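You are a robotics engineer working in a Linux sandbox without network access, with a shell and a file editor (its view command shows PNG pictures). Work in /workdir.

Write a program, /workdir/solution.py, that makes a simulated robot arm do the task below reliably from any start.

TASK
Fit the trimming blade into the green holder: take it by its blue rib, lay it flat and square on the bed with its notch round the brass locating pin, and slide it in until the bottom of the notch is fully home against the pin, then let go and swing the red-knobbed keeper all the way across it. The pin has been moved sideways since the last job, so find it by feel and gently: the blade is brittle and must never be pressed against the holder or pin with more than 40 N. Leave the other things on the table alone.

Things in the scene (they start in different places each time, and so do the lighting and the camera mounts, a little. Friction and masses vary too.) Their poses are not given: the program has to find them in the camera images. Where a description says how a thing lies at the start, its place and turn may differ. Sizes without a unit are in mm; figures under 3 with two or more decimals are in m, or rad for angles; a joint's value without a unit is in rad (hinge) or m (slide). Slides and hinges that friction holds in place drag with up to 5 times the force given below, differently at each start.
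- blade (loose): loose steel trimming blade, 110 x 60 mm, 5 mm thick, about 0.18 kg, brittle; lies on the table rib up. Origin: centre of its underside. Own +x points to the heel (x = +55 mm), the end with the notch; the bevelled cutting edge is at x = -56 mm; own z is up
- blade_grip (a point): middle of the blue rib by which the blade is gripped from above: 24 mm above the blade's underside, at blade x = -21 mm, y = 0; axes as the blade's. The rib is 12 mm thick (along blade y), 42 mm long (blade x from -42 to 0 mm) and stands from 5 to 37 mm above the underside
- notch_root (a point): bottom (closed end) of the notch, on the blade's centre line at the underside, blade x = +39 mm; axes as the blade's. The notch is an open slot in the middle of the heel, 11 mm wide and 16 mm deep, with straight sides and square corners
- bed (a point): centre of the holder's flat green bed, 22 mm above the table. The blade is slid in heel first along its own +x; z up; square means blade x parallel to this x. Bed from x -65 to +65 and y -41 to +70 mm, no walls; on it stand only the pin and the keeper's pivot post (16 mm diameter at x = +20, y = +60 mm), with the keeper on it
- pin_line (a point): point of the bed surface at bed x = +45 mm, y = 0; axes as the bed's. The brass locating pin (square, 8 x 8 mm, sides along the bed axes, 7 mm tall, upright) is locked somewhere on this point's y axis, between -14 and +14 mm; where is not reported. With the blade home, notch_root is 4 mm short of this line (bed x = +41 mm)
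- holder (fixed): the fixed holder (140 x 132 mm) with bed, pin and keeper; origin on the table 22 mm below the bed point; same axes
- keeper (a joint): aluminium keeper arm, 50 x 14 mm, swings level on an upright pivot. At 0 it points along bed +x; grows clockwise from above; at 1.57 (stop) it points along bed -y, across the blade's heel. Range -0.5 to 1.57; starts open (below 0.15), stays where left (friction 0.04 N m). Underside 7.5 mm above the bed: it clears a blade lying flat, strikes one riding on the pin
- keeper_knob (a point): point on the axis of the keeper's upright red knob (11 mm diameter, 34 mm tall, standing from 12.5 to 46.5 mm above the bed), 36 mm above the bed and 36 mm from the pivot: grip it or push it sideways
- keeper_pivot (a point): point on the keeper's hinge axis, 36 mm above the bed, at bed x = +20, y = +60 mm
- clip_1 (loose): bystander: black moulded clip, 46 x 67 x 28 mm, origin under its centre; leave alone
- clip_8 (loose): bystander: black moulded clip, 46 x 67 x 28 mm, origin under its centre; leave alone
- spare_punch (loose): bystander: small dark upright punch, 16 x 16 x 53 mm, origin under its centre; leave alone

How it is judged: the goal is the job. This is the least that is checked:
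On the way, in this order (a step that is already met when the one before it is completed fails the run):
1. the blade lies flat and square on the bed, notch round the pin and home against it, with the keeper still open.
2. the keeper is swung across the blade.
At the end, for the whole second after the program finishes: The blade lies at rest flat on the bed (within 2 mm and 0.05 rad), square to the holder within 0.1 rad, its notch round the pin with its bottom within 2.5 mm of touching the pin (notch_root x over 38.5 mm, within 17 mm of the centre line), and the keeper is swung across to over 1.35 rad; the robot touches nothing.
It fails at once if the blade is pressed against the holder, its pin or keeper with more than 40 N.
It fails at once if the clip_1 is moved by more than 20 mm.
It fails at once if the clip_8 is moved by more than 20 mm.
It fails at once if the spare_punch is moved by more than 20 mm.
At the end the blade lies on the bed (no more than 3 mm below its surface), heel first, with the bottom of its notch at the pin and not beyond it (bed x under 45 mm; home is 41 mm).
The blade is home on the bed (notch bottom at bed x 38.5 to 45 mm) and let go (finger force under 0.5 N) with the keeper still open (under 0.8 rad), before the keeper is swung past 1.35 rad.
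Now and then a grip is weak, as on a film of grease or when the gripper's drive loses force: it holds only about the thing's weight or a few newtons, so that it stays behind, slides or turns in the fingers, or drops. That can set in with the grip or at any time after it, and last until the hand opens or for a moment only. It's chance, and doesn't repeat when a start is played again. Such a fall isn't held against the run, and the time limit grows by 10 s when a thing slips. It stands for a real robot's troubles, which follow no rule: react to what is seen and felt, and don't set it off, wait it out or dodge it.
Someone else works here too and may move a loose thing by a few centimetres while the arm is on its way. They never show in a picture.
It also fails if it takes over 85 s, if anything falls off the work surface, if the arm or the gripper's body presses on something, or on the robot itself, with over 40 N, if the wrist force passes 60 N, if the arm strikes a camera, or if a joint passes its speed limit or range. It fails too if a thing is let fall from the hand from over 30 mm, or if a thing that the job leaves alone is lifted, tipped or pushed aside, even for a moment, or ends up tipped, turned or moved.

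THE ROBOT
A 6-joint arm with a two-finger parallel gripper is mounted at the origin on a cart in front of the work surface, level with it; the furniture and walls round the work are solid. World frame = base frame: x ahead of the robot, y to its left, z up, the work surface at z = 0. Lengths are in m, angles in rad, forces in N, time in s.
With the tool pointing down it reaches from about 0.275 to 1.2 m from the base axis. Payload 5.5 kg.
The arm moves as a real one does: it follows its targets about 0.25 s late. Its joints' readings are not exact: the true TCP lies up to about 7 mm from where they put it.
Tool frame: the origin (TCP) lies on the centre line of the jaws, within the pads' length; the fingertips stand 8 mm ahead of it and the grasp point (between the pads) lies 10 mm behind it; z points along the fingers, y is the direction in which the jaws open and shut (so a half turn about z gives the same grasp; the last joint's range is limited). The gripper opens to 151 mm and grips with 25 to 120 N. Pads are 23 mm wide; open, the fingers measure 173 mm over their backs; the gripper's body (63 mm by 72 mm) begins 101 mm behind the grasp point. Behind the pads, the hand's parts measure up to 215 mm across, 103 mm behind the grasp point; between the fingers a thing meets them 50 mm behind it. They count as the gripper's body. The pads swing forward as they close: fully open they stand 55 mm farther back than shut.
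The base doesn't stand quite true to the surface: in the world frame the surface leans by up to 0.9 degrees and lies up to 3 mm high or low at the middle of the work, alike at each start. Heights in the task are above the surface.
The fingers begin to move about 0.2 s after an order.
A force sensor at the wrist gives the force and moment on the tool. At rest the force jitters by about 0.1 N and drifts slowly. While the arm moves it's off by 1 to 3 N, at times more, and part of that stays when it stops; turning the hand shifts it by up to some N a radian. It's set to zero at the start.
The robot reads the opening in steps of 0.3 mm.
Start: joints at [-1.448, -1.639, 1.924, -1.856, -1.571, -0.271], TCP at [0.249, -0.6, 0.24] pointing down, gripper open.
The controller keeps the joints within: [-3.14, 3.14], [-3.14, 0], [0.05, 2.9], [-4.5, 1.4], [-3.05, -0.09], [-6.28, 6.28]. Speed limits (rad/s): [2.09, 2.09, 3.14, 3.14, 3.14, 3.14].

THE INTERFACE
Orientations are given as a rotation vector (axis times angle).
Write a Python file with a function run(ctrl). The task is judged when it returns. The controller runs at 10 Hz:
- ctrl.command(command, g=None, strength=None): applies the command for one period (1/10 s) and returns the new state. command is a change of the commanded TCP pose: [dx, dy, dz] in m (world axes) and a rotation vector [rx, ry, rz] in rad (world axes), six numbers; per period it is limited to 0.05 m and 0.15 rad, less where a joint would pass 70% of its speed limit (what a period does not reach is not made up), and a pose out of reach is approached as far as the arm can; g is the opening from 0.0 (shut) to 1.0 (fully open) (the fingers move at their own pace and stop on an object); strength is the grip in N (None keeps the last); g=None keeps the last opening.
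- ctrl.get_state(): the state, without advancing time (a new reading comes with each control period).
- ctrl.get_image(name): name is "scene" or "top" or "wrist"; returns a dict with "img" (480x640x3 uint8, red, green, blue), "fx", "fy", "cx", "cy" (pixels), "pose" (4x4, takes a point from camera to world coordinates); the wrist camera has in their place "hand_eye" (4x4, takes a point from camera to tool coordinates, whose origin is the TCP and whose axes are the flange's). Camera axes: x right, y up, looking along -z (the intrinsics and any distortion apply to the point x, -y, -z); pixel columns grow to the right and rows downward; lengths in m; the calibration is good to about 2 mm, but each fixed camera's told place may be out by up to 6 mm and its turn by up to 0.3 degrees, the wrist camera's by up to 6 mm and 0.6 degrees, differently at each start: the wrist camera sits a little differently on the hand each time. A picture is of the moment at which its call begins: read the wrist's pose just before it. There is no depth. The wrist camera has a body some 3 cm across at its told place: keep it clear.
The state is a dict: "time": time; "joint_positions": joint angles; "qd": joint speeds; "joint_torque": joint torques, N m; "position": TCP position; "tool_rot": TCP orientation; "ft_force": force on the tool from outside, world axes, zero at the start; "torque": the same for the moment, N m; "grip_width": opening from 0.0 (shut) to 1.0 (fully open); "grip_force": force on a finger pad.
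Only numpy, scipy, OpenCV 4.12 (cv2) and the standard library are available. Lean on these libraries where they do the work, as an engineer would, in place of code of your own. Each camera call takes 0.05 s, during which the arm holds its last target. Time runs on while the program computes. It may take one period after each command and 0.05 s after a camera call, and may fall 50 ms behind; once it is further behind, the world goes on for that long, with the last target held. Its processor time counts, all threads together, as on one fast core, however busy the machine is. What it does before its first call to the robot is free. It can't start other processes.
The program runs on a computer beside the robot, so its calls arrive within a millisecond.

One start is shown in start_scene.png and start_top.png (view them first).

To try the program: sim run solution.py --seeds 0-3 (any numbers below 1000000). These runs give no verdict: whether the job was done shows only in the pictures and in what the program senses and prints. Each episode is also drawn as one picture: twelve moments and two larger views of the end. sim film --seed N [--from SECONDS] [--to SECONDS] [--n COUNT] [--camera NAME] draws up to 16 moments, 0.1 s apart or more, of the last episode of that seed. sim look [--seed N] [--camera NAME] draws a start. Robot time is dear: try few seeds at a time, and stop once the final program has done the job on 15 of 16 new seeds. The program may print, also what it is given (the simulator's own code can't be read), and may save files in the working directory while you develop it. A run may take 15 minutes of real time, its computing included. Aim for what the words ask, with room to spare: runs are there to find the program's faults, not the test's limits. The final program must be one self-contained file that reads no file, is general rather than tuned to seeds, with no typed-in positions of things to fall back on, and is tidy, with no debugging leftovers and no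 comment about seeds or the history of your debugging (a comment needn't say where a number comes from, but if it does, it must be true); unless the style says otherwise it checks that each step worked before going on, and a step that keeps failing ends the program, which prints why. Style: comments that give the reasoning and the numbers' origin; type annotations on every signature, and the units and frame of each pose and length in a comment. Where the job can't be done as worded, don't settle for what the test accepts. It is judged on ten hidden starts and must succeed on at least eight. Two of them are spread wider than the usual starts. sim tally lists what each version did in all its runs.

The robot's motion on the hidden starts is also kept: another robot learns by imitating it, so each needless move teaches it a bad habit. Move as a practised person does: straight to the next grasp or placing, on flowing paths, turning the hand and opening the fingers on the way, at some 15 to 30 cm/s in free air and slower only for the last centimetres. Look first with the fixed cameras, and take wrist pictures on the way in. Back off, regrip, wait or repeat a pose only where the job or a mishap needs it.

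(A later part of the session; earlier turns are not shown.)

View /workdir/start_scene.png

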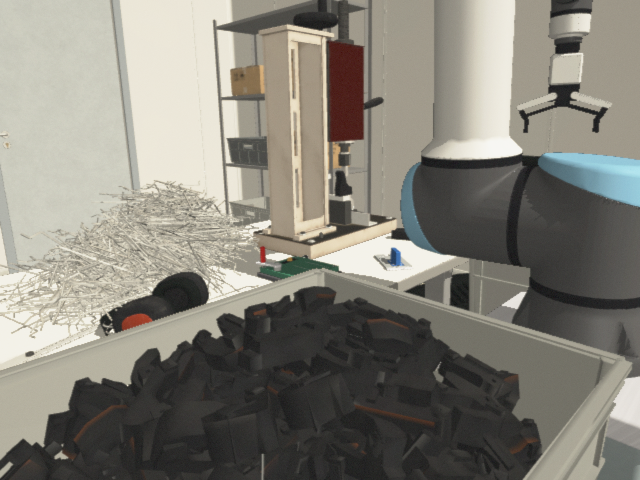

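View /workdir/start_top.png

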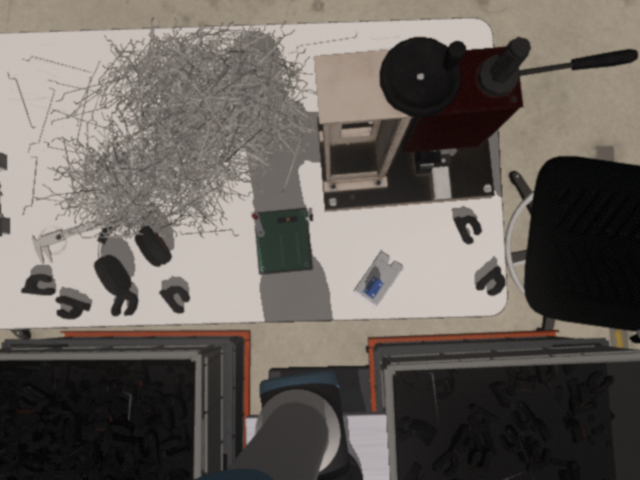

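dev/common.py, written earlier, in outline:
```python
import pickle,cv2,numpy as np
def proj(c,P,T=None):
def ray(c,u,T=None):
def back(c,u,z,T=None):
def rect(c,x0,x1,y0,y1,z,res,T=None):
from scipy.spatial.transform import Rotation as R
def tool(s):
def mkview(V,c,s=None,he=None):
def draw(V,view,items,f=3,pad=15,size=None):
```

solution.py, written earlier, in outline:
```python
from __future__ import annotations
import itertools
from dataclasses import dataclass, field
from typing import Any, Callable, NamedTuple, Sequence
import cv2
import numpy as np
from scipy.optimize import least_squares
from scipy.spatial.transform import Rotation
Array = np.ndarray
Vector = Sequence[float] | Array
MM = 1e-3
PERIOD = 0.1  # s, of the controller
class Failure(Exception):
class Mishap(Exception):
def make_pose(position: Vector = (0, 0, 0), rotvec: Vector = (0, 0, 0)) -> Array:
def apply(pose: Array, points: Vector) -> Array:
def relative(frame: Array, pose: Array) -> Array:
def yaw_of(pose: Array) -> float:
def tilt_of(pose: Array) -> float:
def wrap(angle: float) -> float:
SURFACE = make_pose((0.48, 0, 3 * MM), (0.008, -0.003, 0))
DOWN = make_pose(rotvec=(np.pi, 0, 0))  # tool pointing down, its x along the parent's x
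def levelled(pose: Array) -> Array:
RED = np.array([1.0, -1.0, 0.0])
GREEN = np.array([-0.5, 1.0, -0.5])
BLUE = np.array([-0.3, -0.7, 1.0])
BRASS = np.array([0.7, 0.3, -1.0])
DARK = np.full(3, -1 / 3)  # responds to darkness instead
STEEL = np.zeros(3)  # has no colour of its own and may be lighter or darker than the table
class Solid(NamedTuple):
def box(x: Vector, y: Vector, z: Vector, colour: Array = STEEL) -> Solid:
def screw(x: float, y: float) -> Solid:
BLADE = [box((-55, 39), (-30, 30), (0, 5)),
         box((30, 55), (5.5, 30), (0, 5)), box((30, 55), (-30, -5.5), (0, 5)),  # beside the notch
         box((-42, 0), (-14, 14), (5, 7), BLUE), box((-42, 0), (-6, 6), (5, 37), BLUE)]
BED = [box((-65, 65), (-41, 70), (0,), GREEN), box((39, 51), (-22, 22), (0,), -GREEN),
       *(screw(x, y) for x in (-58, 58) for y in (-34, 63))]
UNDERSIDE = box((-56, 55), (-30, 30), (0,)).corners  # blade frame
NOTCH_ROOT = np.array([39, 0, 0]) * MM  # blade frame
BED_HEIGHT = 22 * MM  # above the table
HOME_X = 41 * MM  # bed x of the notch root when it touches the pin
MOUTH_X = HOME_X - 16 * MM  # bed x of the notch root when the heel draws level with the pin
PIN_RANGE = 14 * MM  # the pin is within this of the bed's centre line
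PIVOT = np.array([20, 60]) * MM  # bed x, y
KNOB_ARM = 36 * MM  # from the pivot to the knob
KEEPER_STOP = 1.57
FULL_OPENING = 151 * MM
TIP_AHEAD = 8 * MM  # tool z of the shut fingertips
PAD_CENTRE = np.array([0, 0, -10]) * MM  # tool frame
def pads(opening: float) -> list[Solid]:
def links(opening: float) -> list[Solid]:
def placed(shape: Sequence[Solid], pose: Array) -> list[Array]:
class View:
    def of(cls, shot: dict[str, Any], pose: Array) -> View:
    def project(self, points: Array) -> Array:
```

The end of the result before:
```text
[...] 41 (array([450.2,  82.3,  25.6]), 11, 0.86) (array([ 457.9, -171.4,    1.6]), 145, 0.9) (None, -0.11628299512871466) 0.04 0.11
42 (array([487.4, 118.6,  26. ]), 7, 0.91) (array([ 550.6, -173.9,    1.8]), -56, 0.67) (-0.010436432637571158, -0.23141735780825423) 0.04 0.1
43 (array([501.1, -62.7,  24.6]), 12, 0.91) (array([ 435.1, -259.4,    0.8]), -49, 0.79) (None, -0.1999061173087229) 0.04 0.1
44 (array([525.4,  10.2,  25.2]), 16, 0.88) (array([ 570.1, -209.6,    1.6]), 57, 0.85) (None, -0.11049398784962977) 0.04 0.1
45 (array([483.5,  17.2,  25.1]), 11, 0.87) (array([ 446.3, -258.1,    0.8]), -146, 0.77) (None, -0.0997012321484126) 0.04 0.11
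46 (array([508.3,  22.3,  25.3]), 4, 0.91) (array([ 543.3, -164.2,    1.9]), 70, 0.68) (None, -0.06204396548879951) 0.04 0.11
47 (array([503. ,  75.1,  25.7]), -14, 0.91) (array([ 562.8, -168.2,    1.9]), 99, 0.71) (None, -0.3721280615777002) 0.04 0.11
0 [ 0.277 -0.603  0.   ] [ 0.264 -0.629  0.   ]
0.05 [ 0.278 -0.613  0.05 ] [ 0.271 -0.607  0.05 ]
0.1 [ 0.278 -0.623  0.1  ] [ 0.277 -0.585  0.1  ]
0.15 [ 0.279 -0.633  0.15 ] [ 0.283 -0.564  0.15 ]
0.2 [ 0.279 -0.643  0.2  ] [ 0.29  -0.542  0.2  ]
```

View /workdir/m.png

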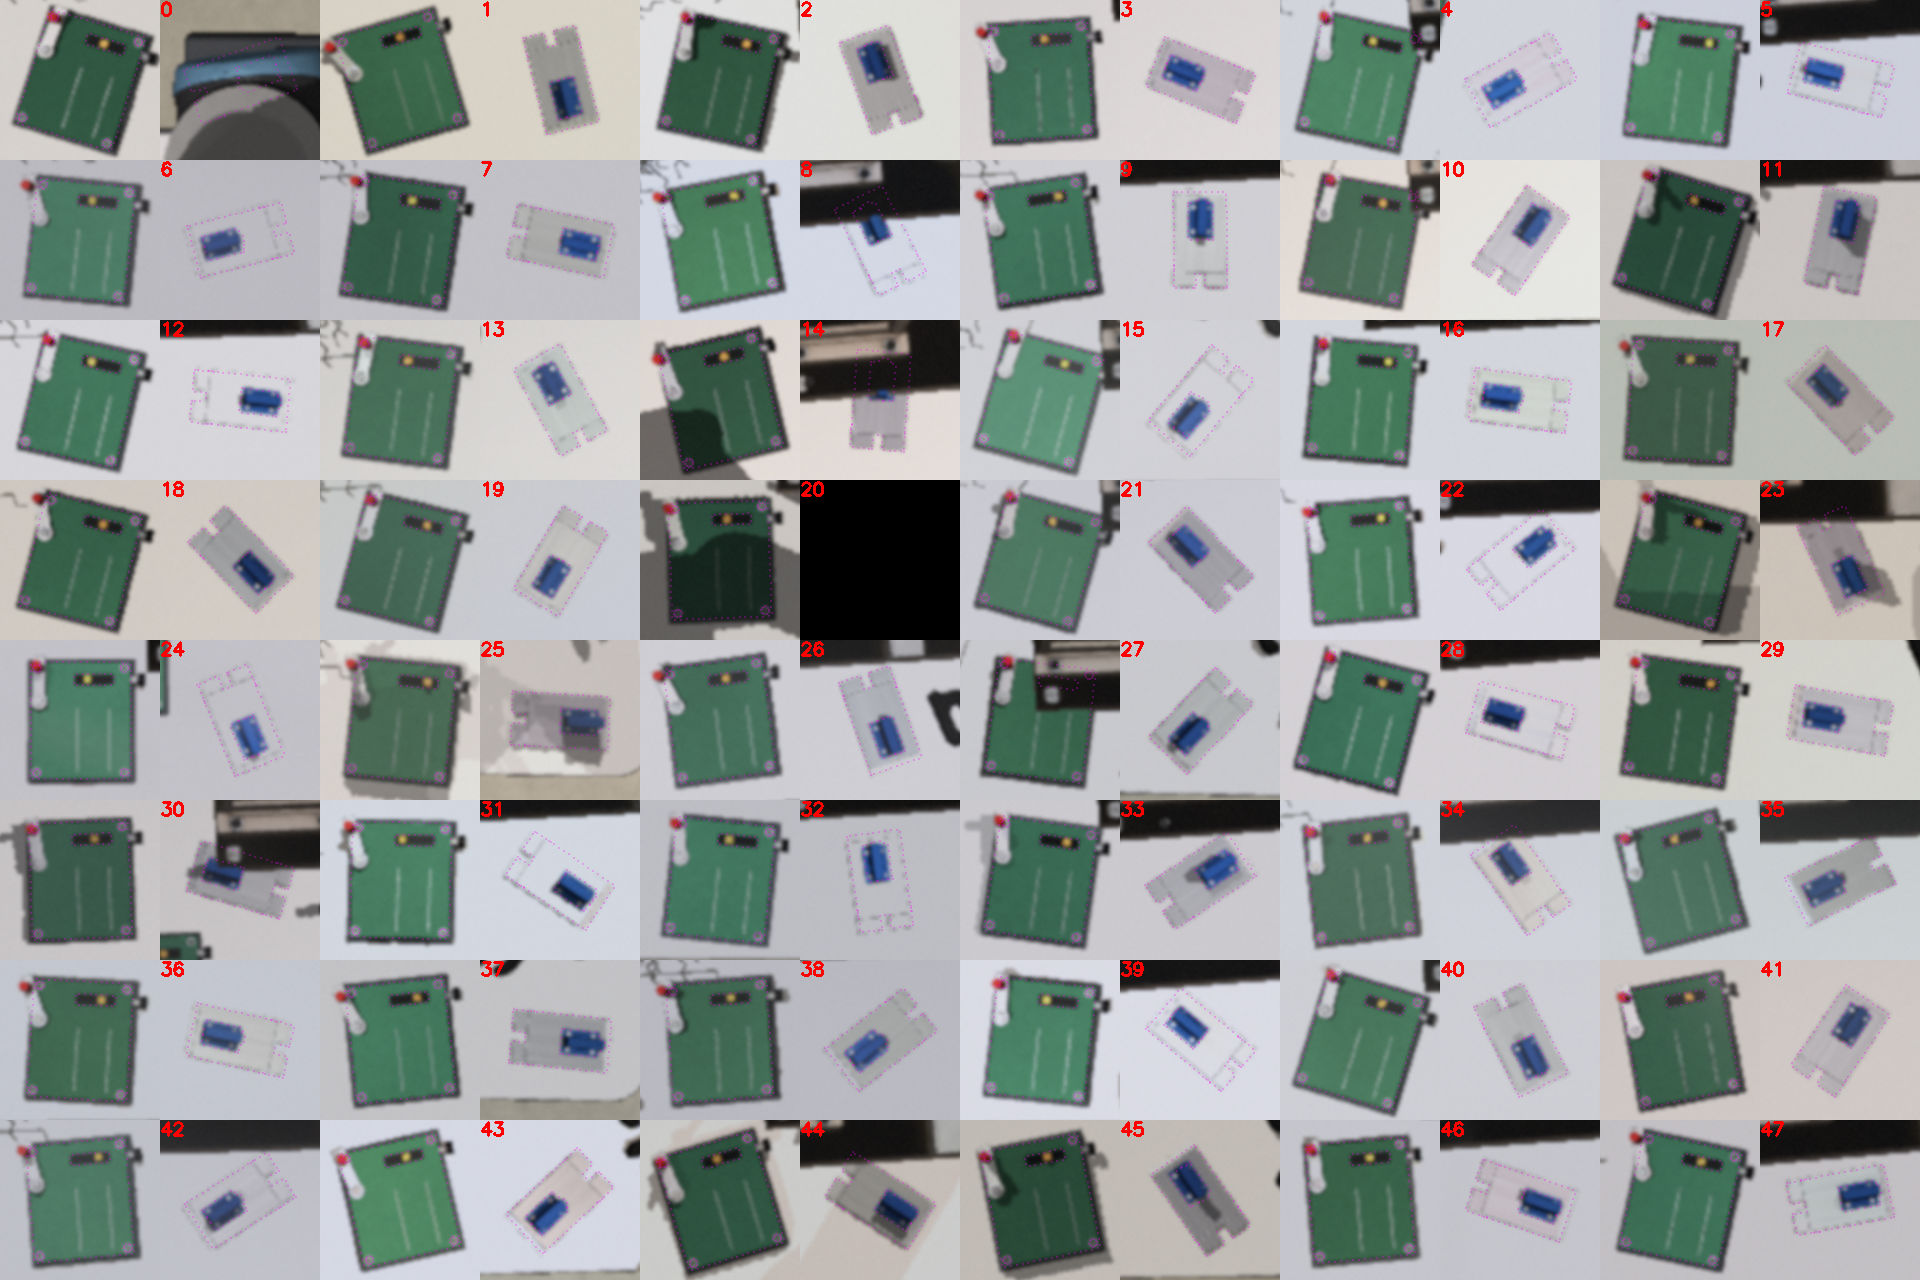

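```bash
cd /workdir; cat > dev/t2.py <<'E'
import sys,time;sys.path[:0]=['dev','.']
from common import *
import solution as V
np.set_printoptions(precision=1,suppress=True,linewidth=200)
for s in range(48):
    c=L(s)['top'];view=V.View.of(c,c['pose'])
    im,cells=view.plan(V.SURFACE@V.make_pose((0,0,.017)),.42,.004)
    W=V.apply(V.SURFACE,cells);ok=np.hypot(W[...,0],W[...,1])>.3
    br=im[im.mean(2)>np.percentile(im.mean(2),80)].mean(0)
    o=[]
    for I in (im,im*(br.mean()/br).astype('f4')):
        st=cv2.GaussianBlur(I@V.BLUE/(I.max(2)+40),None,1.0)*ok
        i=np.unravel_index(st.argmax(),st.shape);far=np.linalg.norm(W-W[i],axis=2)>.05
        o+=[round(st.max(),3),round(st[far].max(),3),W[i][:2]*1e3]
    t0=time.process_time();g=V.match_blade(view,V.SURFACE,.38);f=V.fit(view,V.BLADE,g,V.ON_PLANE,(3,2))
    print(s,*o,g[:2,3]*1e3,round(np.degrees(V.yaw_of(g))),round(f.quality,2),round(time.process_time()-t0,2))
E
OMP_NUM_THREADS=1 python3 dev/t2.py
```

```text
0 0.019 0.018 [264. 280.] 0.032 0.027 [632.  -0.] [460. 206.] -15 0.43 2.14
1 0.369 0.013 [ 448. -148.] 0.397 0.027 [ 448. -148.] [ 466. -140.] 10 0.99 1.88
2 0.388 0.023 [ 496. -120.] 0.39 0.026 [ 496. -120.] [ 478. -128.] -160 0.96 2.07
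3 0.425 0.028 [ 512. -148.] 0.427 0.033 [ 512. -148.] [ 504. -166.] -115 0.96 1.91
4 0.411 0.055 [468. -92.] 0.394 0.032 [468. -92.] [538.   8.] -15 0.49 2.02
5 0.418 0.07 [ 564. -104.] 0.393 0.036 [ 564. -104.] [430. 144.] -5 0.42 1.91
6 0.32 0.041 [ 492. -148.] 0.304 0.023 [ 492. -148.] [440. 150.] 0 0.37 2.06
7 0.419 0.043 [452. -76.] 0.407 0.027 [452. -76.] [456. -52.] 75 0.85 1.93
8 0.374 0.083 [ 596. -164.] 0.346 0.046 [ 596. -164.] [478. 184.] 10 0.47 1.97
9 0.418 0.041 [ 564. -136.] 0.408 0.027 [ 564. -136.] [480. 120.] 10 0.4 1.89
10 0.336 0.024 [ 460. -228.] 0.349 0.046 [ 460. -228.] [ 448. -212.] 145 0.93 1.86
11 0.395 0.021 [ 556. -220.] 0.402 0.028 [ 556. -220.] [ 534. -216.] 170 0.78 1.96
12 0.404 0.038 [ 532. -216.] 0.396 0.026 [ 532. -216.] [470. 116.] -10 0.4 1.94
13 0.319 0.026 [492. -24.] 0.325 0.034 [492. -24.] [494. 110.] -5 0.35 1.91
14 0.25 0.025 [ 600. -132.] 0.265 0.042 [ 600. -132.] [278. 180.] 180 0.57 2.02
15 0.33 0.031 [ 420. -240.] 0.317 0.019 [ 420. -240.] [560.  22.] -15 0.42 1.99
16 0.425 0.048 [ 524. -180.] 0.412 0.029 [ 524. -180.] [494. -56.] -5 0.52 1.89
17 0.257 0.031 [ 484. -140.] 0.275 0.056 [ 484. -140.] [ 466. -152.] -140 0.89 2.05
18 0.372 0.022 [ 464. -192.] 0.388 0.043 [ 464. -192.] [ 480. -178.] 45 0.98 1.96
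19 0.346 0.056 [440. -52.] 0.331 0.038 [440. -52.] [456. 140.] -15 0.39 1.99
20 0.112 0.017 [ 408. -260.] 0.128 0.03 [ 408. -260.] [ 408. -236.] 95 0.67 1.92
21 0.376 0.051 [ 528. -144.] 0.359 0.03 [ 528. -144.] [ 512. -152.] -135 0.94 1.97
22 0.404 0.063 [ 564. -152.] 0.384 0.035 [ 564. -152.] [470.  58.] 5 0.44 1.88
23 0.36 0.015 [ 548. -228.] 0.386 0.055 [ 548. -228.] [ 288. -328.] -90 0.46 1.9
24 0.372 0.045 [ 436. -100.] 0.356 0.027 [ 436. -100.] [520.  26.] 0 0.39 1.9
25 0.256 0.021 [ 416. -340.] 0.27 0.036 [ 416. -340.] [ 410. -320.] 90 0.79 1.97
26 0.353 0.039 [ 524. -264.] 0.339 0.021 [ 524. -264.] [ 540. -254.] 20 0.87 1.9
27 0.393 0.039 [ 428. -256.] 0.384 0.025 [ 428. -256.] [ 444. -268.] -45 0.89 1.94
28 0.405 0.034 [548. -88.] 0.398 0.025 [548. -88.] [432.  48.] -15 0.48 1.87
29 0.391 0.032 [ 476. -216.] 0.405 0.053 [ 476. -216.] [ 472. -238.] -100 0.94 2.01
30 0.319 0.033 [588. -48.] 0.318 0.032 [588. -48.] [436.  12.] 5 0.51 2.02
31 0.388 0.061 [ 532. -192.] 0.369 0.034 [ 528. -196.] [  98. -116.] -175 0.46 1.98
32 0.415 0.045 [ 548. -124.] 0.401 0.027 [ 548. -124.] [424.  48.] -5 0.49 2.0
33 0.429 0.035 [ 564. -160.] 0.421 0.027 [ 564. -160.] [ 552. -140.] 125 0.82 1.89
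34 0.292 0.047 [ 576. -144.] 0.27 0.02 [ 576. -144.] [470.  88.] 5 0.4 2.01
35 0.276 0.048 [ 548. -140.] 0.264 0.033 [ 548. -140.] [ 558. -162.] -65 0.87 1.9
36 0.326 0.05 [ 464. -204.] 0.303 0.023 [ 464. -204.] [426. 114.] -5 0.38 1.96
37 0.389 0.033 [ 424. -340.] 0.382 0.024 [ 424. -340.] [ 426. -320.] 85 0.87 1.9
38 0.368 0.044 [ 504. -196.] 0.35 0.022 [ 504. -196.] [470. 210.] 5 0.37 1.89
39 0.41 0.065 [ 560. -152.] 0.392 0.04 [ 560. -152.] [430. 106.] -5 0.42 1.9
40 0.336 0.036 [ 428. -220.] 0.322 0.019 [ 428. -220.] [ 446. -208.] 25 0.86 2.01
41 0.283 0.021 [ 472. -184.] 0.295 0.031 [ 472. -184.] [ 458. -172.] 145 0.91 1.82
42 0.308 0.04 [ 540. -152.] 0.29 0.022 [ 540. -152.] [474. 102.] 5 0.38 1.9
43 0.397 0.072 [ 416. -240.] 0.374 0.04 [ 416. -240.] [ 436. -260.] -50 0.81 1.9
44 0.374 0.016 [ 560. -232.] 0.38 0.022 [ 560. -232.] [ 570. -208.] 55 0.84 1.83
45 0.376 0.017 [ 472. -244.] 0.393 0.041 [ 472. -244.] [ 444. -258.] -145 0.81 1.84
46 0.39 0.046 [ 540. -184.] 0.376 0.027 [ 540. -184.] [390. 186.] -85 0.36 1.89
47 0.398 0.033 [ 568. -188.] 0.391 0.024 [ 568. -188.] [486.  64.] -15 0.39 1.83
```

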